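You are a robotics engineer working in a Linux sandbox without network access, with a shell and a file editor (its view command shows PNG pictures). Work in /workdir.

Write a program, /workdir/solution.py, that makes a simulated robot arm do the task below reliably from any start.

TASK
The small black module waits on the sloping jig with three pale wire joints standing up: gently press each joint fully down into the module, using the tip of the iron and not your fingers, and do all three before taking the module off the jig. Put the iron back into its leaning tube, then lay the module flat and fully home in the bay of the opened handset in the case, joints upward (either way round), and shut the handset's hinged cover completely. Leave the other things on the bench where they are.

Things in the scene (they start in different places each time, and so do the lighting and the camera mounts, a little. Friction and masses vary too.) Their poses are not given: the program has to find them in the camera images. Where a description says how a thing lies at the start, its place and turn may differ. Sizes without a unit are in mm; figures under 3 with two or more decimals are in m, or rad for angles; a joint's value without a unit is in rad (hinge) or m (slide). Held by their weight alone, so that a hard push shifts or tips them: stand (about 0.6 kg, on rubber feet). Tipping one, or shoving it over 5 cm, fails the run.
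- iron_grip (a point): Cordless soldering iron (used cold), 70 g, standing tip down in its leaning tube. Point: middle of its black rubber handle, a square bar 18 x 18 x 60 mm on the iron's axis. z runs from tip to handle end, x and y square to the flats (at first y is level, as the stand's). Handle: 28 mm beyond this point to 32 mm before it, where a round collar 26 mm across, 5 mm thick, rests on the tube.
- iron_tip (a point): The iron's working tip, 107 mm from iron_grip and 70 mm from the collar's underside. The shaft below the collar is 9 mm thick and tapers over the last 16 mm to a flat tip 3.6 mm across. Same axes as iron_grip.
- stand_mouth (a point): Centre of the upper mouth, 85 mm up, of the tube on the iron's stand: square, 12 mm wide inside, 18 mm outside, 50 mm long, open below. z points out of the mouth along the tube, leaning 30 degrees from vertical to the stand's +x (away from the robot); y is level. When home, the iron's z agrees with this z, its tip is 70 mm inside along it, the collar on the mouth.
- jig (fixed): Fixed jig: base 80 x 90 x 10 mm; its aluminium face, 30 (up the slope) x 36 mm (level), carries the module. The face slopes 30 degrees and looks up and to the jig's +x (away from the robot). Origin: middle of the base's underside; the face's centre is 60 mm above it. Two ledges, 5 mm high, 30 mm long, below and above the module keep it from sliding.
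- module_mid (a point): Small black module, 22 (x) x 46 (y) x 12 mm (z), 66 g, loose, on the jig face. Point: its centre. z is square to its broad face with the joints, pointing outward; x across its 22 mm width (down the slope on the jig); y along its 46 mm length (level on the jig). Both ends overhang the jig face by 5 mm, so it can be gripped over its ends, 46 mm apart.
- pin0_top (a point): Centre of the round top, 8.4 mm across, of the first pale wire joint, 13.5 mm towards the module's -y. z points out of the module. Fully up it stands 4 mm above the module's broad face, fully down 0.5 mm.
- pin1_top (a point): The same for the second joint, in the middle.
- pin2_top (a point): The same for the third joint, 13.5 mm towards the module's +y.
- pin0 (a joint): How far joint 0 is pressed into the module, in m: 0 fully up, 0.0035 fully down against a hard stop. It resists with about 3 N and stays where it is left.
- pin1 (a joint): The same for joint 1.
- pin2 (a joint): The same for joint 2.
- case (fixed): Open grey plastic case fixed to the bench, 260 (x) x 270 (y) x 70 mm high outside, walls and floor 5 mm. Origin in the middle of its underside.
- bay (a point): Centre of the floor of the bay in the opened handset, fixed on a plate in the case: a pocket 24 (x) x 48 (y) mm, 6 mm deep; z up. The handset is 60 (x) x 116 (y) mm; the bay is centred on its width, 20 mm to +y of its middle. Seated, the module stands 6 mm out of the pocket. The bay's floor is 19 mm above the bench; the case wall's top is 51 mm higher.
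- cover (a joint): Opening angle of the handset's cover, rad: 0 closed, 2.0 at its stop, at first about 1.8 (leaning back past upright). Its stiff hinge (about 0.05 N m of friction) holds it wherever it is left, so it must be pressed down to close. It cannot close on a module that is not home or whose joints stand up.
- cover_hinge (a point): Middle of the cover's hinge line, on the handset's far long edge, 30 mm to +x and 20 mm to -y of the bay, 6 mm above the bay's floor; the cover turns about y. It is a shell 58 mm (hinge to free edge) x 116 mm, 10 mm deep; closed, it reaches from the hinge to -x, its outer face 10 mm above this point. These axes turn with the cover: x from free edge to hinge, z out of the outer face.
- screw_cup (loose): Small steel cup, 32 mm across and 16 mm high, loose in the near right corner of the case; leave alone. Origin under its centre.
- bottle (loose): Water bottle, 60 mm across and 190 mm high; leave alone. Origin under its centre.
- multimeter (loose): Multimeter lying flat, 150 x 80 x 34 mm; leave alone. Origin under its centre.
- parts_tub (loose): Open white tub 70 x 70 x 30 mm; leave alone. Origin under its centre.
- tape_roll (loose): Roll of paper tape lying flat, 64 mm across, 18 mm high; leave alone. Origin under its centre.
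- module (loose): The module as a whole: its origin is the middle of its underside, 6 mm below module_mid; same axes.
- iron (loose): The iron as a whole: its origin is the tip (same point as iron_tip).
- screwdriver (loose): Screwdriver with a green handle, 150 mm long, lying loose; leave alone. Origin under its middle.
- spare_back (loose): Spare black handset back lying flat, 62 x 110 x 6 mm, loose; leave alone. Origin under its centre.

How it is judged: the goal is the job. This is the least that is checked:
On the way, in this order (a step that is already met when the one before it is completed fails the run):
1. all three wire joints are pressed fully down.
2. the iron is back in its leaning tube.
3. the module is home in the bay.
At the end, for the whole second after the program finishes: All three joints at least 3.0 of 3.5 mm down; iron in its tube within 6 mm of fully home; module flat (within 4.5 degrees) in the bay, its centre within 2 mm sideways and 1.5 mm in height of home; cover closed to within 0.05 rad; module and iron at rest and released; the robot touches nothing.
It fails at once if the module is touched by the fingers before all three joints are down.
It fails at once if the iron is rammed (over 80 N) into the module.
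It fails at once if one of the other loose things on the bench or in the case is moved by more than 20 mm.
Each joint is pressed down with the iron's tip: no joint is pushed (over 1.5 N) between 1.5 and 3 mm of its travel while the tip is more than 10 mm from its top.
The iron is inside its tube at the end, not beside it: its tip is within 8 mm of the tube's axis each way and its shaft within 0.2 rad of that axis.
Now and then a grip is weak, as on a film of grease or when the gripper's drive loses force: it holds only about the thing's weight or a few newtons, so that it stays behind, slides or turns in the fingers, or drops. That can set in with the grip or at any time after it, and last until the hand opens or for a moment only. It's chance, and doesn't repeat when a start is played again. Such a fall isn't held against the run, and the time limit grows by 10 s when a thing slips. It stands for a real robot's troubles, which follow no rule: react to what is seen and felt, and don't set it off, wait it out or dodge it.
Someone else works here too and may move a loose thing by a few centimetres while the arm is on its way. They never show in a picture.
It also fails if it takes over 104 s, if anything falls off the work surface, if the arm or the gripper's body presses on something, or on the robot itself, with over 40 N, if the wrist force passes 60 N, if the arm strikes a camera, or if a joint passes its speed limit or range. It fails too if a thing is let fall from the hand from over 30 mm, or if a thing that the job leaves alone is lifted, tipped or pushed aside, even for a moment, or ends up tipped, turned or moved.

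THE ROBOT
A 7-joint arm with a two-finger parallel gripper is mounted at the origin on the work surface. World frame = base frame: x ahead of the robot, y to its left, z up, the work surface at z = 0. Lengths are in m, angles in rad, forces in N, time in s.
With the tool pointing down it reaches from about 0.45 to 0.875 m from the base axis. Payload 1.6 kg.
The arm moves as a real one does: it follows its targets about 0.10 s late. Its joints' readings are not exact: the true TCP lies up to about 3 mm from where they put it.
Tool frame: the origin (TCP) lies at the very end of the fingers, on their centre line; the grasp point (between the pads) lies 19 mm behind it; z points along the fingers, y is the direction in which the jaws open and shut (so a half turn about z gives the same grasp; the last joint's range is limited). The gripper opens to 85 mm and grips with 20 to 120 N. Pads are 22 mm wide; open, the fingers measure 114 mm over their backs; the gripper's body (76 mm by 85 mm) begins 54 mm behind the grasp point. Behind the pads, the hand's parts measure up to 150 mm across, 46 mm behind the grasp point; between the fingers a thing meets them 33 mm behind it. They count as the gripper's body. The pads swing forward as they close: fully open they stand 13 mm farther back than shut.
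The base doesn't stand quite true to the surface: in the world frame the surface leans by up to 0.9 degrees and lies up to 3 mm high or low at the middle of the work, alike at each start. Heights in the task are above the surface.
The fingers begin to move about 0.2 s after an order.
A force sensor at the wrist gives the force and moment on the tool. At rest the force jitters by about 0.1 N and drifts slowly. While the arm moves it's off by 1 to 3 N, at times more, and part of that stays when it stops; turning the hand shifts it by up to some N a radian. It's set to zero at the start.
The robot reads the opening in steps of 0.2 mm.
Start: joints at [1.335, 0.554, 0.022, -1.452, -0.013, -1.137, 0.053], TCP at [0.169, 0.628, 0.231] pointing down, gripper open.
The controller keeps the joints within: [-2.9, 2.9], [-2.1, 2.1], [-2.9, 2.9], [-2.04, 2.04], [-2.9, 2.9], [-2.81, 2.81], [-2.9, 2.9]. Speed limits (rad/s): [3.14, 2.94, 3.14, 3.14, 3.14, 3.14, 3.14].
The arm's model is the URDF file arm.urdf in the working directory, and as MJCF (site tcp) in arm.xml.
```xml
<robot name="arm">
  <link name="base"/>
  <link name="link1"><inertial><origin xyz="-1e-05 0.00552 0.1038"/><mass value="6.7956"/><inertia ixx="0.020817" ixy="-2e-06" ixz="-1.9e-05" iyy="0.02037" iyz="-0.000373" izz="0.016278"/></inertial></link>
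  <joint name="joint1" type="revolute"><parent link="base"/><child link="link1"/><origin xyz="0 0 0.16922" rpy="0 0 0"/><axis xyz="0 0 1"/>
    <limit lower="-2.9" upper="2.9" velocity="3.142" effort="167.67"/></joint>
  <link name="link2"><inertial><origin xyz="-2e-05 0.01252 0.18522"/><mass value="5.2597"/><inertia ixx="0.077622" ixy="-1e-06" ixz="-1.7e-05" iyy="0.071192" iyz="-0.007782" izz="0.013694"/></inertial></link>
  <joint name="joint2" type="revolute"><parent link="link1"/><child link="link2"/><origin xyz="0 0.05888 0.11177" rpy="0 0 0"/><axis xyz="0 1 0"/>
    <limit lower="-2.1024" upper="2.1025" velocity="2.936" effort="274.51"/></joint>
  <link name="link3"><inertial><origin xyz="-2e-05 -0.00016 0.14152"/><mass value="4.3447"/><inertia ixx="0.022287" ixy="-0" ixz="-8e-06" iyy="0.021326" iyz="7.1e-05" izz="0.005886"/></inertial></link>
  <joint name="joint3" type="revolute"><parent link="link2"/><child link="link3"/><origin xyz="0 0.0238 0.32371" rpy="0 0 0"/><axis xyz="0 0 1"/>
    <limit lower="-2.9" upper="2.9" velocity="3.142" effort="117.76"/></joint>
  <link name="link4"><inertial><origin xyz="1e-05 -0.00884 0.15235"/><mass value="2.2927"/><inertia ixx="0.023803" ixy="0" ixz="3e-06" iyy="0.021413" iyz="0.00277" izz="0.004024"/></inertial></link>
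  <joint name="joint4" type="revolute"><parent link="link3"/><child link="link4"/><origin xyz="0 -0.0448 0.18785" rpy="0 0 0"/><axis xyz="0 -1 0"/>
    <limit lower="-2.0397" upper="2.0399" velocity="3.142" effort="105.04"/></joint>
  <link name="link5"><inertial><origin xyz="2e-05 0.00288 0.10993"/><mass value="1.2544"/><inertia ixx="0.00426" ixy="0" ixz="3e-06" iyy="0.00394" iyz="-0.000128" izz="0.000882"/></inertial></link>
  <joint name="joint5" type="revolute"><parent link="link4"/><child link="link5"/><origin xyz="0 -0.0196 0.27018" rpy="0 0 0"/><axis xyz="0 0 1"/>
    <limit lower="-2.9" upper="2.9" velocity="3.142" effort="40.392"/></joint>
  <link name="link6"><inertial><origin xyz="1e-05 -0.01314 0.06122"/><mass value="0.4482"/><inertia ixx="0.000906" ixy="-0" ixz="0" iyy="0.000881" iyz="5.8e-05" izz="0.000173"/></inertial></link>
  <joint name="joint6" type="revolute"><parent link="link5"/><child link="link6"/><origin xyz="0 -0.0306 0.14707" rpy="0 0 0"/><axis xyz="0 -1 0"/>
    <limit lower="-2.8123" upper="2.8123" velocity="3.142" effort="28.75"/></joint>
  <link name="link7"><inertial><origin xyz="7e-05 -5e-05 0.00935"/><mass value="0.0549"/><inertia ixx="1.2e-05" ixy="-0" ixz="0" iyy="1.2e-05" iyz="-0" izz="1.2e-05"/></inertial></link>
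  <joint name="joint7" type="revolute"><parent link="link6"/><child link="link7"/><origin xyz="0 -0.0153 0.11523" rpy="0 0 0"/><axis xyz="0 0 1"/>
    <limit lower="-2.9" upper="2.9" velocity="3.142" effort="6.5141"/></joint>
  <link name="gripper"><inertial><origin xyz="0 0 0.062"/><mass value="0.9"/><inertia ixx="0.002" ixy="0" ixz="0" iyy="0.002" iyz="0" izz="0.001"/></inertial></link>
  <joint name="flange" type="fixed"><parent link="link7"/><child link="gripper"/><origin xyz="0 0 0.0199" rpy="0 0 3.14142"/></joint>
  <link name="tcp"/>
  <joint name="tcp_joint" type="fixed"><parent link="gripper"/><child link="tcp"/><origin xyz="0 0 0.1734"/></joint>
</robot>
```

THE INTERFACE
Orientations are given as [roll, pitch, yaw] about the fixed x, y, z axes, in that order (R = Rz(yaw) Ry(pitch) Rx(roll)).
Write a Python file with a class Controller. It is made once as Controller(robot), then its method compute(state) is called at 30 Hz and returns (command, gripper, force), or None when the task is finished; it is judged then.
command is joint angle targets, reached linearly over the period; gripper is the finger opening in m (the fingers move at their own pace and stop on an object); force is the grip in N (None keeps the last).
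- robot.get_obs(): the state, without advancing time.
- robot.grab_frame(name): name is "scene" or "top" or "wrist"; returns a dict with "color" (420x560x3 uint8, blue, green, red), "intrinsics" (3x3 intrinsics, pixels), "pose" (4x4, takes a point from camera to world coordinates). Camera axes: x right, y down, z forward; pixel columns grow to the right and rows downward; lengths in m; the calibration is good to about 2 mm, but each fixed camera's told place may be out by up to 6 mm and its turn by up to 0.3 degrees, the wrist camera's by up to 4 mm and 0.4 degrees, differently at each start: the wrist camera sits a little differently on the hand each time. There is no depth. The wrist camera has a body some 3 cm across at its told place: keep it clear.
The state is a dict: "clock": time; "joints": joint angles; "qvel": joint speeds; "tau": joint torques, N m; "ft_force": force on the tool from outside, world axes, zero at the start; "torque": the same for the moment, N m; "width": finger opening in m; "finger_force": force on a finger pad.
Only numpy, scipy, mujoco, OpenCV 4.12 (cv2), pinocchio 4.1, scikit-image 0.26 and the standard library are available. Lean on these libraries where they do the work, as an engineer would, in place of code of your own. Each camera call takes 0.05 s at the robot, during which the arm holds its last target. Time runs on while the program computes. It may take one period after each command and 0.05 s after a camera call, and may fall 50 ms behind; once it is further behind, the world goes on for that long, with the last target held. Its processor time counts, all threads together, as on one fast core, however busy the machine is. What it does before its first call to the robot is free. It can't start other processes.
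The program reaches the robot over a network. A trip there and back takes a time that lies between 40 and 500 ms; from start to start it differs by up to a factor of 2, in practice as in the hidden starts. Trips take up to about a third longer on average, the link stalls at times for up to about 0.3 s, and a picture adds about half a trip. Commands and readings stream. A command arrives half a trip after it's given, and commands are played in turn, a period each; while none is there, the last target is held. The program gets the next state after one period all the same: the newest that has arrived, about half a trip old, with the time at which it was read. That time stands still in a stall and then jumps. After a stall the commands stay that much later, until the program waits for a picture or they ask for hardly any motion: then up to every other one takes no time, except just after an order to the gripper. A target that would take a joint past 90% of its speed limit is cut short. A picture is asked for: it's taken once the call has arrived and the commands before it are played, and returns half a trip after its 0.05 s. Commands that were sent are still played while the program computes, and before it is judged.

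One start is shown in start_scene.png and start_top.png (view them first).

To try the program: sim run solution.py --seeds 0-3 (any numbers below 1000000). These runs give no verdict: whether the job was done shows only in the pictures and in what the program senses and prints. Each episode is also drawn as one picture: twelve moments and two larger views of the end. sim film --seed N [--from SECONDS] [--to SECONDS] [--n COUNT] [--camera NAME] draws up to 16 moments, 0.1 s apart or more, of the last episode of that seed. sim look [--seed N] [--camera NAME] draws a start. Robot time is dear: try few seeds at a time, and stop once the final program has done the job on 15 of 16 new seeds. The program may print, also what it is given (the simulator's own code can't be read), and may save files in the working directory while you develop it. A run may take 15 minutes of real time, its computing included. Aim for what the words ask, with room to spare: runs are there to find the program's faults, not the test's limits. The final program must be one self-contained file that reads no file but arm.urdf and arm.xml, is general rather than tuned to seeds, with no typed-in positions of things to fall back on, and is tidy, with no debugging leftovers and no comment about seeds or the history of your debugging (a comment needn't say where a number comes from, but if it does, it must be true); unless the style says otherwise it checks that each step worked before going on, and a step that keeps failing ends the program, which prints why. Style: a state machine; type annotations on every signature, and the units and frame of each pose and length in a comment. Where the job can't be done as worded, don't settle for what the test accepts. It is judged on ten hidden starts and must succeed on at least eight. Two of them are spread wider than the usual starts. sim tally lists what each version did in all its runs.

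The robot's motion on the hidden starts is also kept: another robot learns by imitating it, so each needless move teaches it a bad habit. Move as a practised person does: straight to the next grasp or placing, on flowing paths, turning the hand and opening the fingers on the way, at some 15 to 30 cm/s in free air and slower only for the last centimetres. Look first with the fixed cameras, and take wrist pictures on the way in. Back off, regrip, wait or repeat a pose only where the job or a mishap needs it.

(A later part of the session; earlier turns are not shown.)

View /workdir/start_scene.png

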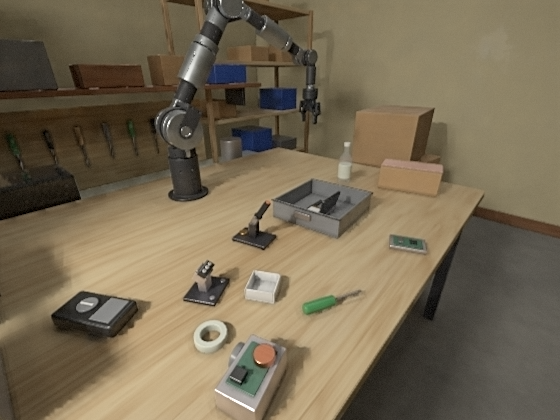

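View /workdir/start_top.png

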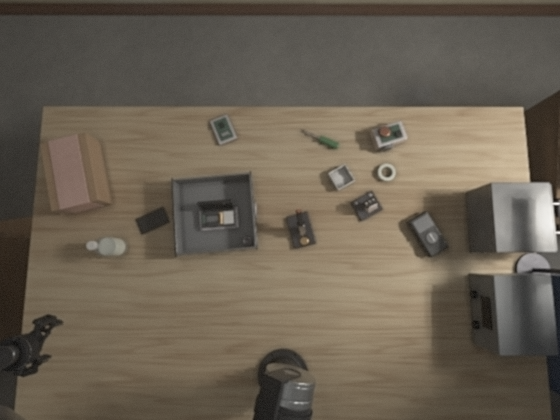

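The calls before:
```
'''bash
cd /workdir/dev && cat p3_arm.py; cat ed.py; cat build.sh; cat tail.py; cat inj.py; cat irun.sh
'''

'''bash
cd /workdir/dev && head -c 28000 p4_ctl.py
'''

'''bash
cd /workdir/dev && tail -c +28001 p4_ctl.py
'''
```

```text
# ---------------------------------------------------------------- arm

class Failure(Exception):
    """The job cannot go on."""


class Arm:
    """Kinematics of the arm."""
    SHOULDER = np.array([0, 0, 0.281])  # m, world
    WRIST = np.array([0, 0, -0.3085])  # m, tool frame
    SPAN = (0.43, 0.915)  # m, usable distances from shoulder to wrist

    def __init__(self) -> None:
        beside = Path(__file__).with_name("arm.xml")
        self.model = mujoco.MjModel.from_xml_path(str(beside) if beside.exists() else "arm.xml")
        self.data = mujoco.MjData(self.model)
        self.limits = self.model.jnt_range[:, 1] - 0.025  # rad

    def tool(self, joints: Array) -> Array:
        """Pose of the tool at these joint angles."""
        self.data.qpos[:] = joints
        mujoco.mj_kinematics(self.model, self.data)
        result = pose(*self.data.site_xpos[0])
        result[:3, :3] = self.data.site_xmat[0].reshape(3, 3)
        return result

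    def span(self, tool: Array) -> float:
        """Distance (m) from shoulder to wrist at this tool pose."""
        return float(np.linalg.norm(carry(tool, self.WRIST) - self.SHOULDER))

    def reaches(self, *tools: Array) -> bool:
        """Whether all these tool poses are within comfortable reach."""
        return all(self.SPAN[0] < self.span(tool) < self.SPAN[1] for tool in tools)

    def solve(self, tool: Array, near: Array, slack: float = 0.0) -> Array:
        """Joint angles close to `near` for a tool pose.

        The elbow swings out for work close to the base and when the last joint nears its
        limit; `slack` (rad) is added to that swing.
        """
        joints, free = near.copy(), [0, 1, 3, 4, 5, 6]
        elbow = slack - min(1.0, 40 * max(0.0, 0.575 - self.span(tool)) ** 2)
        jacobian = np.zeros((6, 7))
        for _ in range(40):
            strain = joints[6] - np.clip(joints[6], -2.2, 2.2)
            joints[2] = elbow - 1.5 * strain
            now = self.tool(joints)
            error = np.r_[tool[:3, 3] - now[:3, 3], log3(tool[:3, :3] @ now[:3, :3].T)]
            if np.abs(error).max() < 2e-5:
                return joints
            mujoco.mj_comPos(self.model, self.data)
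            mujoco.mj_jacSite(self.model, self.data, jacobian[:3], jacobian[3:], 0)
            part = jacobian[:, free]
            part[:, -1] -= 1.5 * bool(strain) * jacobian[:, 2]
            step = np.linalg.solve(part.T @ part + 1e-6 * np.eye(6), part.T @ error)
            joints[free] += step * min(1.0, 0.3 / np.abs(step).max())
            joints = np.clip(joints, -self.limits, self.limits)
        raise Failure(f"the arm cannot reach {np.round(tool[:3, 3], 3)}")

    def posture(self, tool: Array) -> Optional[Array]:
        """Joint angles, clear of their limits, for a tool pose with the hand at any turn."""
        wrist = carry(tool, self.WRIST)
        for spin in (0.0, -2.0, 2.0) if self.reaches(tool) else ():
            with suppress(Failure):
                joints = self.solve(tool, np.array([np.arctan2(wrist[1], wrist[0]),
                                                    0.7, 0, -1.4, 0, -1.1, spin]))
                if np.all(np.abs(joints[4:]) < (2.0, 2.7, 2.8)) and joints[5] < -0.25:
                    return joints
        return None


Leg = tuple[Array, float]  # a tool pose and the speed (m/s) of the way to it
FAST, BRISK, SLOW = 0.28, 0.14, 0.05  # m/s
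TURN_RATE = 1.1  # rad/s


def flowing_path(start: Array, legs: Sequence[Leg], blend: float) -> Array:
    """Tool poses, one a period, along the legs; speed changes are spread over `blend` s."""
    keys = np.array([start] + [tool for tool, _ in legs])
    turns = Rotation.from_matrix(keys[:, :3, :3])
    lengths = np.linalg.norm(np.diff(keys[:, :3, 3], axis=0), axis=1)
    spans = np.maximum(lengths / [speed for _, speed in legs],
                       (turns[1:] * turns[:-1].inv()).magnitude() / TURN_RATE)
    times = np.r_[0, np.cumsum(spans + 1e-4)]
    half = round(blend / 2 / PERIOD)
    ticks = np.arange(1 - half, np.ceil(times[-1] / PERIOD) + half + 1) * PERIOD
    ticks = np.clip(ticks, 0, times[-1])
    path = np.tile(np.eye(4), (len(ticks), 1, 1))
    path[:, :3, :3] = Slerp(times, turns)(ticks).as_matrix()
    path[:, :3, 3] = np.transpose([np.interp(ticks, times, axis) for axis in keys[:, :3, 3].T])
    window = np.hanning(2 * half + 3)[1:-1]
    path = convolve1d(path, window / window.sum(), axis=0, mode="nearest")
    path[:, :3, :3] = Rotation.from_matrix(path[:, :3, :3]).as_matrix()
    return path


def between_poses(start: Array, end: Array, share: float) -> Array:
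    """The pose a `share` of the straight way from one pose to another."""
    result = start + share * (end - start)
    result[:3, :3] = start[:3, :3] @ exp3(share * log3(start[:3, :3].T @ end[:3, :3]))
    return result


def swing(start: Array, end: Array) -> list[Leg]:
    """Legs that bend a long way between two tool poses around the base and over the bench."""
    if np.linalg.norm((end - start)[:2, 3]) < 0.3:
        return []
    legs = []
    for share in np.linspace(0.1, 0.9, 9):
        tool = between_poses(start, end, share)
        bulge = np.sin(np.pi * share)
        middle = (start + end)[:2, 3] / 2
        tool[:2, 3] += bulge * middle * max(0.0, 0.48 / np.linalg.norm(middle) - 1)
        tool[2, 3] += 0.05 * np.sqrt(bulge)
        legs.append((tool, FAST))
    return legs


def contact_spot(wrench: Array, frame: Array, lever: float) -> Array:
    """Where (m, along `frame`'s x and y) a world wrench acts, `lever` (m) below the sensor."""
    force, moment = wrench.reshape(2, 3) @ frame[:3, :3]
    return (np.array([-moment[1], moment[0]]) - lever * force[:2]) / max(force[2], 1.0)


def sub(fn,*pairs):
    s=open(fn).read()
    for a,b in zip(pairs[::2],pairs[1::2]):
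        assert s.count(a)==1,(s.count(a),a)
        s=s.replace(a,b)
    open(fn,'w').write(s)
def block(fn,a,b,new):
    s=open(fn).read();i=s.index(a);j=s.index(b,i+1) if b else len(s)
    open(fn,'w').write(s[:i]+new+s[j:])
cd /workdir/dev; cat p1_vision.py p2_edges.py p3_arm.py p4_ctl.py > ../solution.py; cp ../solution.py lib.py; cat ../solution.py tail.py $1 > ../probe.py

# ---- dev logging
import pickle, os, sys, traceback
np.set_printoptions(precision=2,suppress=True,linewidth=160)
def pr(T): return None if T is None else np.r_[T[:3,3]*1e3,Rotation.from_matrix(T[:3,:3]).as_euler('xyz',degrees=True)].round(1)
CALLS=[]
def wrap(n):
    f=globals()[n]
    def g(view,a,*b,**k):
        r=f(view,a,*b,**k);v=view[0] if type(view)==list else view;x=r;ex=''
        if n in('fit_module','fit_fallen_iron'): x=r[1];ex='seen %.2f'%r[0]
        elif isinstance(r,tuple): x=r[0];ex=pr(np.linalg.inv(r[0]@(FACE if n=='fit_jig' else IRON_HOME))@r[1])
        if not hasattr(v,'u8'): v.u8=v.image.astype(np.uint8)
        CALLS.append((n,(v.u8,v.intrinsics,v.camera),a,b,k,x if n in('fit_module','fit_fallen_iron') else r))
        if n!='fit_mount' and not(n in('fit_module','fit_fallen_iron') and r[0]<.7): print('   ',n,None if x is None else pr(np.linalg.inv(a)@x),ex, 'z %.1f'%(x[2,3]*1e3) if x is not None else '')
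        return r
    globals()[n]=g
for n in ('fit_mount','fit_stand','fit_jig','fit_bay','fit_held_iron','fit_module','fit_fallen_iron'): wrap(n)
Base=Controller
class Controller(Base):
    def __init__(s,r):
        super().__init__(r);s.log=[];s.pics=[];s.weak=False
    def where(s):
        g=s.commands;o=[]
        while g is not None and hasattr(g,'gi_code'): o.append(g.gi_code.co_name);g=g.gi_yieldfrom
        return '/'.join(o[1:])
    def picture(s,c):
        v=super().picture(c);s.pics.append((c,s.sensed['clock'],v.image.astype(np.uint8),v.intrinsics,v.camera@(s.mount_error if c=='wrist' else np.eye(4))));return v
    def press(s,m,**a):
        n=len(s.log);r=yield from super().press(m,**a);print('    press',r,s.held(m)*1e3,'t %.1f'%s.sensed['clock']);return r
    def touch(s,*a,**k):
        w=s.log[-1][0];r=yield from super().touch(*a,**k)
        print('    touch',r,1e3*(s.held(s.stand@MOUTH) if 'stow' in w else s.held(s.bay) if 'seat' in w else (np.linalg.inv(s.bay@HINGE)@s.tool())[:3,3]),'t %.1f'%s.sensed['clock']);return r
    def inject(s,c): return c
    def compute(s,st):
        try: c=super().compute(st)
        except Exception: print(traceback.format_exc());c=None
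        weak=s.held_width>0 and st['finger_force']<.5*s.grip
        if weak!=s.weak: print('    WEAK',weak,st['clock'],st['finger_force'],st['width'])
        s.weak=weak
        if c is None:
            s.picture('wrist');s.picture('scene');k=0
            while os.path.exists(f'/workdir/data/run_{k}.pkl'):k+=1
            pickle.dump((s.log,s.pics,CALLS),open(f'/workdir/data/run_{k}.pkl','wb'));print('    saved',k)
            return None
        s.log.append((s.where(),st,c));return s.inject(c)
Logged=Controller
class Controller(Logged):
    def __init__(s,r):
        super().__init__(r);S=eval(open('/workdir/dev/scen.txt').read());s.plan={};s.n=Counter()
        for i,p in enumerate(S):
            try: os.mkdir(f'/workdir/data/lock{i}');s.plan=p;break
            except FileExistsError: pass
        print('PLAN',s.plan)
    def inject(s,c):
        w=s.log[-1][0].split('/')[0];s.n[w]+=1
        if w in s.plan:
            t,d,o=s.plan[w]
            if t<=s.n[w]/30<t+d: return c[0],o,c[2]
        return c
    def first_in_reach(s,tools):
        w=sys._getframe(1).f_code.co_name
        return tools(np.radians(s.plan['L'+w])) if 'L'+w in s.plan else super().first_in_reach(tools)
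    def survey_bench(s):
        r=yield from super().survey_bench();s.stand=s.stand@pose(*s.plan.get('moved',()))
        f=fit_bay;errs=list(s.plan.get('bay',()))
        globals()['fit_bay']=lambda *a:f(*a)@pose(*(errs.pop(0) if errs else ()))
        return r
    def touch(s,*a,**k):
        r=yield from super().touch(*a,**k)
        if 'seat' in s.log[-1][0] and s.plan.pop('letgo',0):
            for i in range(12): yield s.joints,.06,30
            s.opening=.06;w=s.held_width;s.held_width=0;yield from s.move((s.target@pose(z=-.02),.1));s.held_width=w;s.opening=0;yield from s.wait(1)
        return r
cd /workdir/dev; echo "$2" > scen.txt; rm -rf ../data/lock*; sh build.sh inj.py; cd ..; sim run probe.py --seeds $1
```

```text
def iron_grasp(lean: float) -> Array:
    """Tool pose in the iron's frame, the hand `lean` (rad) more upright than the iron."""
    return pose(z=HANDLE, pitch=-lean) @ pose(z=-0.019) @ FACING


def module_grasp(lean: float) -> Array:
    """Tool pose in the module's frame: the pads end short of the part that enters the bay."""
    return pose(z=0.0068, pitch=-lean) @ pose(z=-pad_setback(MODULE_LENGTH)) @ FACING


def gap_to_path(point: Array, start: Array, end: Array) -> float:
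    """Level distance (m) from a world point to the straight way between two others."""
    return float(np.linalg.norm(np.linspace(start, end, 40)[:, :2] - point[:2], axis=1).min())


# ---------------------------------------------------------------- the job

class State(Enum):
    SURVEY = auto()
    TAKE_IRON = auto()
    PRESS_JOINTS = auto()
    STOW_IRON = auto()
    TAKE_MODULE = auto()
    SEAT_MODULE = auto()
    CHECK_MODULE = auto()
    CLOSE_COVER = auto()
    FETCH_IRON = auto()
    FETCH_MODULE = auto()
    DONE = auto()


Motion = Generator[Command, None, bool]
Step = Generator[Command, None, State]

MAX_VISITS = 6  # of any one state
LEANS = np.radians([0, 4, 8, 12, 16, 20])  # ways to hold the hand more upright for more reach
FLANGE = 0.1734  # m behind the TCP; the moment is measured about this point
OPEN, AROUND_HANDLE, AROUND_MODULE = 0.085, 0.042, 0.060  # m, finger openings
OVERHEAD = 0.22  # m, world z of the TCP at which the hand and the iron clear the work
IRON_GRIP, MODULE_GRIP = 70.0, 35.0  # N


class Controller:
    """State machine; each state is a generator that yields commands and returns the next state."""

    def __init__(self, robot: Any) -> None:
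        self.robot = robot
        self.arm = Arm()
        self.sensed: dict[str, Any] = robot.get_obs()
        self.joints = np.array(self.sensed["joints"])  # rad, latest target
        self.target = self.arm.tool(self.joints)  # pose of the tool at that target
        self.slack = self.joints[2]  # rad, what is left of the elbow's swing at the start
        self.opening, self.grip = OPEN, IRON_GRIP  # m, N
        self.wrenches: deque[Array] = deque(maxlen=4)  # latest force and moment, world axes
        self.told_mount: Optional[Array] = None  # wrist camera as told, tool frame
        self.mount_error = np.eye(4)  # true wrist camera, frame of the told one
        self.stand = self.jig = self.bay = np.eye(4)  # poses, set by the survey
        self.grasp = np.eye(4)  # the tool in the frame of the thing it holds
        self.held_width = 0.0  # m, of that thing; 0 while the hand is empty
        self.last_held = np.zeros(3)  # m, world; where that thing was last known to be
        self.standing = list(PIN_Y)  # joints still to be pressed
        self.tried: set[float] = set()  # joints that may be partly or wholly down already
        self.repeats = 0  # of the present state, in a row
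        self.trouble = ""
        self.commands = self.run()

    def compute(self, state: dict[str, Any]) -> Optional[Command]:
        self.sense(state)
        return next(self.commands, None)

    def run(self) -> Generator[Command, None, None]:
        steps: dict[State, Callable[[], Step]] = {
            State.SURVEY: self.survey_bench, State.TAKE_IRON: self.take_iron,
            State.PRESS_JOINTS: self.press_joints, State.STOW_IRON: self.stow_iron,
            State.TAKE_MODULE: self.take_module, State.SEAT_MODULE: self.seat_module,
            State.CHECK_MODULE: self.check_module, State.CLOSE_COVER: self.close_cover,
            State.FETCH_IRON: self.fetch_iron, State.FETCH_MODULE: self.fetch_module}
        state, visits = State.SURVEY, Counter()
        try:
            while state is not State.DONE:
                visits[state] += 1
                if visits[state] > MAX_VISITS:
                    raise Failure(f"it keeps going wrong ({self.trouble})")
                following = yield from steps[state]()
                self.repeats = self.repeats + 1 if following is state else 0
                state = following
            print(f"Job done after {self.sensed['clock']:.1f} s.")
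        except Failure as failure:
            print(f"Giving up in {state.name}: {failure}.")

    def setback(self, trouble: str, state: State) -> State:
        """Report a mishap and name the state that deals with it."""
        self.trouble = trouble
        print(f"{self.sensed['clock']:.1f} s: {trouble}; next {state.name}")
        return state

    # ------------------------------------------------------------ sensing

    def sense(self, state: dict[str, Any]) -> None:
        self.sensed = state
        self.wrenches.append(np.r_[state["ft_force"], state["torque"]])
        if self.held_width and not self.lost():
            self.last_held = self.tool()[:3, 3]

    def picture(self, camera: str) -> View:
        frame = self.robot.grab_frame(camera)
        self.wrenches.clear()
        self.sense(self.robot.get_obs())
        return View(frame["color"].astype(np.float32), np.array(frame["intrinsics"]),
                    np.array(frame["pose"]))

    def look(self, calibrate: bool = False) -> tuple[View, Array]:
        """A wrist picture and the tool's pose in it; with open fingers it can `calibrate`."""
        view = self.picture("wrist")
        if self.told_mount is None:
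            self.told_mount = np.linalg.inv(self.tool()) @ view.camera
        tool = view.camera @ np.linalg.inv(self.told_mount)
        if calibrate and self.sensed["width"] > OPEN - MM:
            error = fit_mount(view, tool, self.sensed["width"])
            self.mount_error = self.mount_error if error is None else error
        view.camera = view.camera @ self.mount_error
        return view, tool

    def tool(self) -> Array:
        """Pose of the tool by the latest joint readings."""
        return self.arm.tool(self.sensed["joints"])

    def held(self, frame: Array) -> Array:
        """Position (m) of the held thing's origin in `frame`, by the latest joint readings."""
        return (np.linalg.inv(frame) @ self.tool() @ np.linalg.inv(self.grasp))[:3, 3]

    def wrench(self) -> Array:
        """Smoothed force (N) and moment (N m) on the tool, world axes."""
        return np.mean(self.wrenches, axis=0)

    def pushed(self, limit: float) -> Callable[[], bool]:
        """A test for the force having changed from now by more than `limit` (N)."""
        free = self.wrench()[:3]
        return lambda: bool(np.linalg.norm(self.sensed["ft_force"] - free) > limit)

    def regauge(self, thing: Array, tool: Array) -> float:
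        """Take the grasp from the poses in one picture; returns how far (m) the thing moved."""
        moved = (thing - tool @ np.linalg.inv(self.grasp))[:3, 3]
        self.grasp = np.linalg.inv(thing) @ tool
        return float(np.linalg.norm(moved))

    def lost(self) -> bool:
        """Whether the fingers have closed past the thing they should hold."""
        return self.sensed["width"] < self.held_width - 0.006

    # ------------------------------------------------------------ moving

    def command(self) -> Command:
        return self.joints, self.opening, self.grip

    def wait(self, seconds: float, until: Callable[[], bool] = bool) -> Motion:
        """Hold still for at most `seconds`; True once `until` holds."""
        for _ in range(round(seconds / PERIOD)):
            if until():
                return True
            yield self.command()
        return until()

    def step_to(self, tool: Array) -> Generator[Command, None, None]:
        """Go to a nearby tool pose in one period, or in more if a joint would be too fast."""
        self.slack *= 0.95
        joints = self.arm.solve(tool, self.joints, self.slack)
        count = int(np.abs(joints - self.joints).max() / (2.0 * PERIOD)) + 1
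        self.target = tool
        for between in np.linspace(self.joints, joints, count + 1)[1:]:
            self.joints = between
            yield self.command()

    def move(self, *legs: Leg, blend: float = 0.5, blocked: Callable[[], bool] = bool) -> Motion:
        """Flow along the legs. False, after stopping, if `blocked` holds or the load is lost."""
        path = flowing_path(self.target, legs, blend)
        for index, tool in enumerate(path):
            if self.lost() or blocked():
                rest = self.tool() if blocked() else path[min(index + 2, len(path) - 1)]
                for share in (0.3, 0.35, 0.45, 0.6, 1.0):
                    yield from self.step_to(between_poses(self.target, rest, share))
                return False
            yield from self.step_to(tool)
        return not self.lost()

    def overhead(self, tool: Array) -> list[Leg]:
        """Legs up, across and down to a tool pose, turning the hand the way its joints allow."""
        start, end = self.via(self.target, OVERHEAD), self.via(tool, OVERHEAD)
        goal = self.arm.posture(tool)
        if goal is None:
            raise Failure(f"the arm cannot reach {np.round(tool[:3, 3], 3)}")
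        across = np.linspace(self.arm.solve(start, self.joints), self.arm.solve(end, goal), 9)
        return [(self.arm.tool(joints), 0.22) for joints in across] + [(tool, 0.22)]

    def via(self, tool: Array, height: float = 0.0) -> Array:
        """A tool pose to pass through: raised to `height` (m, world), upright enough to reach."""
        tool = shifted(tool, (0, 0, max(0.0, height - tool[2, 3])))
        return self.first_in_reach(lambda lean: [tool @ pose(pitch=lean)])[0]

    def first_in_reach(self, tools: Callable[[float], list[Array]]) -> list[Array]:
        """The tool poses for the least of LEANS at which the arm reaches them all."""
        options = [tools(lean) for lean in LEANS]
        return next((option for option in options if self.arm.reaches(*option)),
                    min(options, key=lambda option: abs(self.arm.span(option[0]) - 0.7)))

    def touch(self, direction: Array, expected: float, force: float, free: Array) -> Motion:
        """Creep along a world direction until it resists with `force` (N) beyond wrench `free`.

        The target stays only a little ahead of the readings, which bounds the force whatever
        the link's delay. False if nothing is met by well past the `expected` travel (m).
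        """
        start, depth = self.target, 0.0
        for _ in range(round(6 / PERIOD)):
            reached = (self.tool() - start)[:3, 3] @ direction
            if (free[:3] - self.sensed["ft_force"]) @ direction > force:
                yield from self.step_to(shifted(start, direction * min(depth, reached + 0.0005)))
                return True
            if self.lost() or reached > expected + 0.006:
                break
            lead = np.clip(expected - reached, 0.0012, 0.0028)
            depth = max(depth, min(depth + 0.012 * PERIOD, reached + lead))
            yield from self.step_to(shifted(start, direction * depth))
        return False

    def close_on(self, width: float, force: float) -> Motion:
        """Grip with `force` (N); True if the fingers stop at about `width` (m)."""
        self.opening, self.grip = 0.0, force
        yield from self.wait(0.3)
        yield from self.wait(1.0, lambda: self.sensed["finger_force"] > 0.6 * force)
        gripped = abs(self.sensed["width"] - width) < 0.004
        self.held_width = width if gripped else 0.0
        return gripped

    def release(self, opening: float) -> Motion:
        """Open the fingers to `opening` (m) and wait until they have let go."""
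        clear = min(self.sensed["width"] + 0.003, opening - 0.002)
        self.opening, self.held_width = opening, 0.0
        return (yield from self.wait(1.5, lambda: self.sensed["width"] > clear))

    # ------------------------------------------------------------ states of the job

    def survey_bench(self) -> Step:
        """Find the things with the fixed cameras and the wrist camera's place on the hand."""
        layout = survey(self.picture("top"), self.picture("scene"))
        if layout is None:
            yield from self.wait(0.2)
            return self.setback("the stand, the jig or the handset is not in sight", State.SURVEY)
        self.stand, self.jig, self.bay = layout
        self.last_held = self.stand[:3, 3]
        self.look(calibrate=True)
        return State.TAKE_IRON

    def iron_tools(self, iron: Array) -> list[Array]:
        """Tool poses on the stowed iron's axis: gripping it, looking at it, having drawn it."""
        return self.first_in_reach(lambda lean: [iron @ pose(z=out) @ iron_grasp(lean)
                                                 for out in (0.0, 0.08, 0.105)])

    def take_iron(self) -> Step:
        """Look at the iron from just behind its handle, then slide over the handle and grip."""
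        _, lookout, _ = self.iron_tools(self.stand @ IRON_HOME)
        self.opening = OPEN
        yield from self.move(*swing(self.target, lookout), (lookout, FAST), blend=0.7)
        view, tool = self.look(calibrate=True)
        found = fit_stand(view, self.stand, hand_screens(tool, OPEN), loaded=True)
        if found is None:
            return self.setback("the iron is not seen in its tube",
                                State.FETCH_IRON if self.repeats else State.TAKE_IRON)
        self.stand, iron = found
        if not self.standing:
            return State.TAKE_MODULE
        gripping, _, _ = self.iron_tools(iron)
        self.grasp = np.linalg.inv(iron) @ gripping
        self.opening = AROUND_HANDLE
        yield from self.move((iron @ pose(z=0.068) @ self.grasp, BRISK), (gripping, BRISK),
                             blend=0.4)
        if (yield from self.close_on(HANDLE_WIDTH, IRON_GRIP)):
            return State.PRESS_JOINTS
        yield from self.release(AROUND_HANDLE)
        return self.setback("the fingers missed the handle", State.TAKE_IRON)

    def drawn_back(self) -> list[Leg]:
        """The leg, if one is needed, along the iron's axis until its tip clears jig and stand."""
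        iron = self.target @ np.linalg.inv(self.grasp)
        way = (0.118 - iron[2, 3]) / iron[2, 2]
        return [(self.via(iron @ pose(z=way) @ self.grasp), BRISK)] if way > 0.01 else []

    def press_joints(self) -> Step:
        """Carry the iron to the jig, see tip and joints in one picture, and press each joint."""
        face = self.jig @ FACE
        lookout, = self.first_in_reach(
            lambda lean: [face @ pose(-0.011, 0, 0.058, pitch=-lean) @ self.grasp])
        if not (yield from self.move(*self.drawn_back(), (lookout, FAST))):
            return self.iron_lost()
        view, tool = self.look()
        iron = fit_held_iron(view, tool @ np.linalg.inv(self.grasp))
        found = fit_jig(view, self.jig, [], PIN_UP)
        if self.lost():
            return self.iron_lost()
        slipped = iron is not None and self.regauge(iron, tool) > 0.012
        if slipped or self.repeats > 1:
            return self.setback("the iron needs a fresh grip", State.STOW_IRON)
        if iron is None or found is None:
            return self.setback("the tip or the joints cannot be made out", State.PRESS_JOINTS)
        self.jig, module = found
        attitude = np.linalg.inv(module) @ iron  # the iron in the module's frame
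        stand_y = carry(np.linalg.inv(module), self.stand[:3, 3])[1]
        start = PIN_UP + 0.003  # m, module frame z at which a stroke begins
        for y in sorted(self.standing, reverse=bool(stand_y < 0)):
            over, near = (module @ shifted(attitude, (0, y, z) - attitude[:3, 3]) @ self.grasp
                          for z in (start + 0.003, start))
            rise = max(0.0, (over - self.target)[:3, 3] @ module[:3, 2])
            yield from self.move((shifted(self.target, rise * module[:3, 2]), SLOW),
                                 (over, 0.1), (near, 0.025), blend=0.25)
            home = yield from self.press(module, fresh=y not in self.tried)
            self.tried.add(y)
            if not home:
                return self.setback("a joint did not go home", State.PRESS_JOINTS)
            self.standing.remove(y)
            start = self.held(module)[2] + PIN_UP - PIN_DOWN + 0.0012
        return State.STOW_IRON

    def press(self, module: Array, fresh: bool) -> Motion:
        """Press the joint under the tip; True if it met its stop, after giving way if `fresh`."""
        normal, start = module[:3, 2], self.target
        yield from self.wait(0.8, lambda: np.linalg.norm((self.tool() - start)[:3, 3]) < 0.003)
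        free = self.wrench()[:3]
        depth, met = 0.0, np.inf  # m below the start: the target, and where the joint was met
        for _ in range(round(7 / PERIOD)):
            reached = (start - self.tool())[:3, 3] @ normal
            force = (self.sensed["ft_force"] - free) @ normal
            met = min(met, reached) if force > 1.5 else np.inf
            if force > 6.5:
                return reached - met > 0.002 or not fresh
            if self.lost() or self.held(module)[2] < PIN_DOWN - 0.008:
                break
            speed = 0.009 if depth < met + PIN_UP - PIN_DOWN + 0.0007 else 0.0015
            depth = max(depth, min(depth + speed * PERIOD, reached + (0.0033 if fresh else 0.0018)))
            yield from self.step_to(shifted(start, -depth * normal))
        return False

    def stowing_spin(self) -> float:
        """The turn (rad) about the tube's axis at which the arm can insert the iron as held."""
        efforts = {}
        for spin in np.radians([0, 90, -90, 110, -110, 160, -160, 180]):
            ends = [self.arm.posture(self.stand @ MOUTH @ pose(z=z, yaw=spin) @ self.grasp)
                    for z in (0.02, -COLLAR)]
            if all(joints is not None for joints in ends):
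                room = self.clearance(self.arm.tool(ends[1]))
                efforts[spin] = np.abs(ends[0] - self.joints).sum() + 10 * (room < 0)
                if efforts[spin] < 4:
                    break
        return min(efforts, key=efforts.get, default=0.0)

    def stow_iron(self) -> Step:
        """See tip and stand in one picture, slide the iron down the tube and let it go."""
        spin = self.stowing_spin()
        lookout = self.via(self.stand @ MOUTH @ pose(-0.006, 0, 0.038, yaw=spin) @ self.grasp)
        turning = np.linalg.norm(log3(lookout[:3, :3].T @ self.target[:3, :3])) > 1.3
        lying = (self.target @ np.linalg.inv(self.grasp))[2, 2] < 0.5
        legs = self.overhead(lookout) if turning or lying else [*self.drawn_back(), (lookout, FAST)]
        if not (yield from self.move(*legs)):
            return self.iron_lost()
        view, tool = self.look()
        iron = fit_held_iron(view, tool @ np.linalg.inv(self.grasp))
        found = fit_stand(view, self.stand, hand_screens(tool, HANDLE_WIDTH), loaded=False)
        self.stand = self.stand if found is None else found[0]
        slipped = iron is not None and self.regauge(iron, tool) > 0.012
        if not self.repeats and (slipped or iron is None or found is None):
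            return self.setback("the tip or the tube is not seen where expected", State.STOW_IRON)
        aim = ((0, 0), (0, 0), (0.004, 0), (-0.004, 0), (0, 0.004), (0, -0.004))[self.repeats]
        mouth, free = self.stand @ MOUTH @ pose(yaw=spin), self.wrench()
        legs = [(mouth @ pose(*place) @ self.grasp, speed) for place, speed in (
            ((*aim, 0.016), BRISK), ((*aim, 0.0025), SLOW), ((*aim, -0.0065), 0.012),
            ((0, 0, -0.016), SLOW), ((0, 0, 0.003 - COLLAR), 0.09))]
        entered = yield from self.move(*legs, blend=0.3, blocked=self.pushed(6.0))
        seated = entered and (yield from self.touch(-mouth[:3, 2], 0.003, 2.0, free))
        if self.lost():
            return self.iron_lost()
        if self.held(mouth)[2] > 0.007 - COLLAR or (entered and not seated):
            return self.setback("the iron does not slide into the tube", State.STOW_IRON)
        yield from self.release(AROUND_MODULE)
        if not (self.standing or spin or self.repeats):
            return State.TAKE_MODULE
        yield from self.move((self.via(self.target @ pose(z=-0.075)), BRISK))
        if spin:
            yield from self.move(*self.overhead(self.iron_tools(self.stand @ IRON_HOME)[1]))
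        return State.TAKE_IRON

    def take_module(self) -> Step:
        """See that all joints are down, then grip the module's ends near its top."""
        face = self.jig @ FACE
        gripping, lookout = self.first_in_reach(
            lambda lean: [face @ pose(z=out) @ module_grasp(lean) for out in (0.0, 0.045)])
        self.grasp = np.linalg.inv(face) @ gripping
        self.opening = AROUND_MODULE
        legs = [(lookout, FAST)]
        if np.linalg.norm(self.held(face)[:2]) > 0.04:
            legs[:0] = [(self.via(self.target @ pose(z=(self.target[2, 3] - 0.175) / 0.85)), 0.2),
                        (self.via(lookout @ pose(z=-0.05), 0.165), FAST)]
        yield from self.move(*legs)
        view, tool = self.look()
        found = fit_jig(view, self.jig, hand_screens(tool, self.opening), PIN_DOWN)
        if found is None:
            self.last_held = face[:3, 3]
            return self.setback("the module is not seen on the jig",
                                State.FETCH_MODULE if self.repeats else State.TAKE_MODULE)
        self.jig, module = found
        self.standing = standing_pins(view, module) if self.tried else []
        if self.standing:
            yield from self.move(*self.overhead(self.iron_tools(self.stand @ IRON_HOME)[1]))
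            return self.setback("a joint still stands up", State.TAKE_IRON)
        self.tried.clear()
        yield from self.move((module @ pose(z=0.012) @ self.grasp, BRISK),
                             (module @ self.grasp, SLOW), blend=0.4)
        if (yield from self.close_on(MODULE_LENGTH, MODULE_GRIP)):
            return State.SEAT_MODULE
        yield from self.release(AROUND_MODULE)
        return self.setback("the fingers missed the module", State.TAKE_MODULE)

    def seat_module(self) -> Step:
        """Carry the module over the bay, see both in one picture, and lower it to the floor."""
        lookout = self.bay @ pose(-0.004, 0, 0.034) @ self.grasp
        legs = [(lookout, 0.2)]
        if np.linalg.norm(self.held(self.bay)[:2]) > 0.025:
            past_iron = gap_to_path(carry(self.stand @ IRON_HOME, np.array([0, 0, HANDLE])),
                                    self.target[:3, 3], lookout[:3, 3]) < 0.13
            height = 0.19 if past_iron else 0.125  # m, world z of the TCP
            lifted = self.target @ pose(z=-0.012)
            legs[:0] = [(lifted, SLOW), (self.via(lifted, height), 0.2),
                        (self.via(lookout @ pose(-0.005), height), FAST)]
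        if not (yield from self.move(*legs)):
            return self.module_lost()
        view, tool = self.look()
        seen, module = fit_module([view], tool @ np.linalg.inv(self.grasp))
        bay = fit_bay(view, self.bay,
                      [*hand_screens(tool, MODULE_LENGTH), carry(module, MODULE_SOLIDS[0][0])])
        if self.lost():
            return self.module_lost()
        if seen < 0.6 or bay is None:
            return self.setback("the module or the bay cannot be made out", State.SEAT_MODULE)
        self.regauge(module, tool)
        self.bay, free = bay, self.wrench()
        aim = np.zeros(2)  # m, bay frame
        for _ in range(4):
            yield from self.move((bay @ pose(*aim, 0.008) @ self.grasp, 0.08), blend=0.3)
            yield from self.touch(-bay[:3, 2], 0.008, 2.5, free)
            if self.lost():
                return self.module_lost()
            if self.held(bay)[2] < 0.0035:
                yield from self.release(AROUND_MODULE)
                return State.CHECK_MODULE
            yield from self.wait(0.2)
            rim = contact_spot(self.wrench() - free, bay, FLANGE + self.grasp[2, 3])
            aim -= 0.0009 * np.clip(rim / (0.009, 0.02), -1, 1)
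        return self.setback("the module catches on the bay's rim", State.SEAT_MODULE)

    def check_module(self) -> Step:
        """Rise to the cover's height and see that the module lies flat and home."""
        yield from self.move((self.target @ pose(z=-0.03), BRISK),
                             (self.bay @ pose(0.008, -0.005, 0.082) @ FACING, 0.2), blend=0.4)
        view, _ = self.look()
        bay = fit_bay(view, self.bay, [carry(self.bay, box((-13, 13), (-24, 24), (0, 12)))])
        self.bay = self.bay if bay is None else bay
        seen, module = fit_module([view], self.bay)
        seat = np.linalg.inv(self.bay) @ module
        error = max(*np.abs(seat[:2, 3]), seat[2, 3])  # m, sideways or upward
        if seen < 0.6 or error > 0.0018 or seat[2, 2] < np.cos(0.1):
            return self.setback("the module is not home in the bay", State.FETCH_MODULE)
        return State.CLOSE_COVER

    def close_cover(self) -> Step:
        """Reach behind the cover with shut fingers, sweep it over and press it to its stop."""
        hinge, free = self.bay @ HINGE, self.wrench()

        def pushing(angle: float) -> Array:
            """Tool pose with the pads' near corner on the cover's outer face at this angle."""
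            spot = carry(pose(pitch=angle), np.array([-0.046, 0, 0.010]))
            return hinge @ pose(*spot + (0.011, 0, 0)) @ FACING

        self.opening = 0.0
        legs = [(hinge @ pose(0.04, 0, 0.078) @ FACING, 0.2),
                (hinge @ pose(0.052, 0, 0.042) @ FACING, BRISK)]
        legs += [(pushing(angle), 0.09 if angle > 0.3 else 0.03)
                 for angle in np.linspace(1.6, 0.08, 13)]
        swept = yield from self.move(*legs, blend=0.3, blocked=self.pushed(10.0))
        stopped = swept and (yield from self.touch(-hinge[:3, 2], 0.003, 5.0, free))
        height = carry(np.linalg.inv(hinge), self.tool()[:3, 3])[2]
        yield from self.move((self.target @ pose(z=-0.05), BRISK), blend=0.4)
        if not stopped or height > 0.0127:
            return self.setback("the cover does not shut", State.CLOSE_COVER)
        return State.DONE

    # ------------------------------------------------------------ mishaps

    def iron_lost(self) -> State:
        """Where to look for an iron that has left the fingers."""
        by_tube = np.linalg.norm(self.held(self.stand @ MOUTH)[:2]) < 0.015
        self.opening, self.held_width = OPEN, 0.0
        return self.setback("the iron has left the fingers",
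                            State.TAKE_IRON if by_tube else State.FETCH_IRON)

    def module_lost(self) -> State:
        """Where to look for a module that has left the fingers."""
        by_jig = np.linalg.norm(self.held(self.jig @ FACE)) < 0.05
        self.opening, self.held_width = OPEN, 0.0
        return self.setback("the module has left the fingers",
                            State.TAKE_MODULE if by_jig else State.FETCH_MODULE)

    def clearance(self, tool: Array) -> float:
        """Rough gap (m) between the hand, at pose `tool`, and the jig, the tube and the case."""
        balls = np.array([(0, 0, -95, 45), (0, 45, -60, 25), (0, -45, -60, 25), (0, 0, -160, 45),
                          (0, 0, -240, 55), (69, 24, -143, 22)]) * MM  # tool frame x, y, z, radius
        fixtures = [(self.jig, (0.02, 0.025, 0.075)), (self.stand, (0.022, 0.015, 0.085)),
                    (self.bay @ pose(0.012, -0.02, -BAY_HEIGHT), (0.145, 0.15, 0.07))]
        gaps = []
        for frame, half in fixtures:
            outside = np.abs(carry(np.linalg.inv(frame) @ tool, balls[:, :3])) - half
            gaps.append(np.linalg.norm(np.maximum(outside, 0), axis=1) - balls[:, 3])
        return float(np.min(gaps))

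    def look_down(self) -> Generator[Command, None, tuple[View, Array]]:
        """A picture from above where the hand last held something, and that world point (m)."""
        side = ((0.02, 0), (0.12, 0.06), (0.12, -0.06), (-0.08, 0))[self.repeats % 4]  # m, world
        around = self.last_held + (*side, 0)
        radius, beari
```

```text
ng = np.hypot(*around[:2]), np.arctan2(around[1], around[0])
        self.opening = OPEN
        yield from self.move(*self.overhead(
            pose(yaw=bearing) @ pose(max(radius - 0.05, 0.42), 0, 0.2) @ FACING))
        return self.look()[0], around

    def pick_up(self, thing: Array, width: float, force: float) -> Motion:
        """Come down warily on a fallen thing at pose `thing` and grip it, `width` (m) wide."""
        gripping = thing @ self.grasp
        self.opening = width + 0.014
        if (yield from self.move((shifted(gripping, (0, 0, 0.025)), 0.08), (gripping, 0.012),
                                 blocked=self.pushed(5.0))):
            if (yield from self.close_on(width, force)):
                return True
            yield from self.release(width + 0.014)
        return False

    def fetch_iron(self) -> Step:
        """Pick up a fallen iron aslant, to put it in its tube."""
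        wide, around = yield from self.look_down()
        sketch = replace(FALLEN_IRON_SKETCH, height=self.stand[2, 3] - MM)
        seen, iron = max((fit_fallen_iron(wide, spot) for spot in sightings(wide, sketch, around)),
                         key=itemgetter(0))
        if seen < 0.45:
            return self.setback("the fallen iron is not in sight", State.FETCH_IRON)
        standoff = (0, 0, 0.07) + 0.02 * iron[:3, 2]  # m, world
        for slant in (0.87, 1.0, 1.15, 1.3, 1.45):
            self.grasp = pose(-MM, 0, HANDLE - 0.005, pitch=slant) @ FACING
            tools = iron @ self.grasp, shifted(iron @ self.grasp, standoff)
            if self.clearance(tools[0]) > 0 and all(self.arm.posture(t) is not None for t in tools):
                break
        else:
            raise Failure("the iron lies where the hand cannot get at it")
        yield from self.move(*self.overhead(tools[1]))
        seen, iron = fit_fallen_iron(self.look()[0], iron @ np.linalg.inv(IRON_LYING))
        if seen < 0.35 or not (yield from self.pick_up(iron, HANDLE_WIDTH, IRON_GRIP)):
            return self.setback("the fallen iron was not picked up", State.FETCH_IRON)
        return State.STOW_IRON

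    def fetch_module(self) -> Step:
        """Pick up a module that has fallen, joints upward, or that sits askew in the bay."""
        wide, around = yield from self.look_down()
        seen, module = max((fit_module([wide], spot)
                            for spot in sightings(wide, FALLEN_MODULE_SKETCH, around)),
                           key=itemgetter(0))
        if seen < 0.85:
            return self.setback("the module is not in sight with its joints upward",
                                State.FETCH_MODULE)
        if module[:3, 0] @ self.target[:3, 0] < 0:
            module = module @ pose(yaw=np.pi)
        module = pose(*module[:3, 3], yaw=heading(module))
        self.grasp = module_grasp(0.0)
        yield from self.move((module @ pose(z=0.085) @ self.grasp, 0.2))
        near = self.look()[0]
        sight = (module - wide.camera)[:3, 3] / (module - wide.camera)[2, 3]
        seen, module = max((fit_module([near, wide], shifted(module, rise * sight))
                            for rise in np.arange(-0.016, 0.025, 0.008)), key=itemgetter(0))
        if seen < 0.7 or not (yield from self.pick_up(module, MODULE_LENGTH, MODULE_GRIP)):
            return self.setback("the fallen module was not picked up", State.FETCH_MODULE)
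        return State.SEAT_MODULE
```

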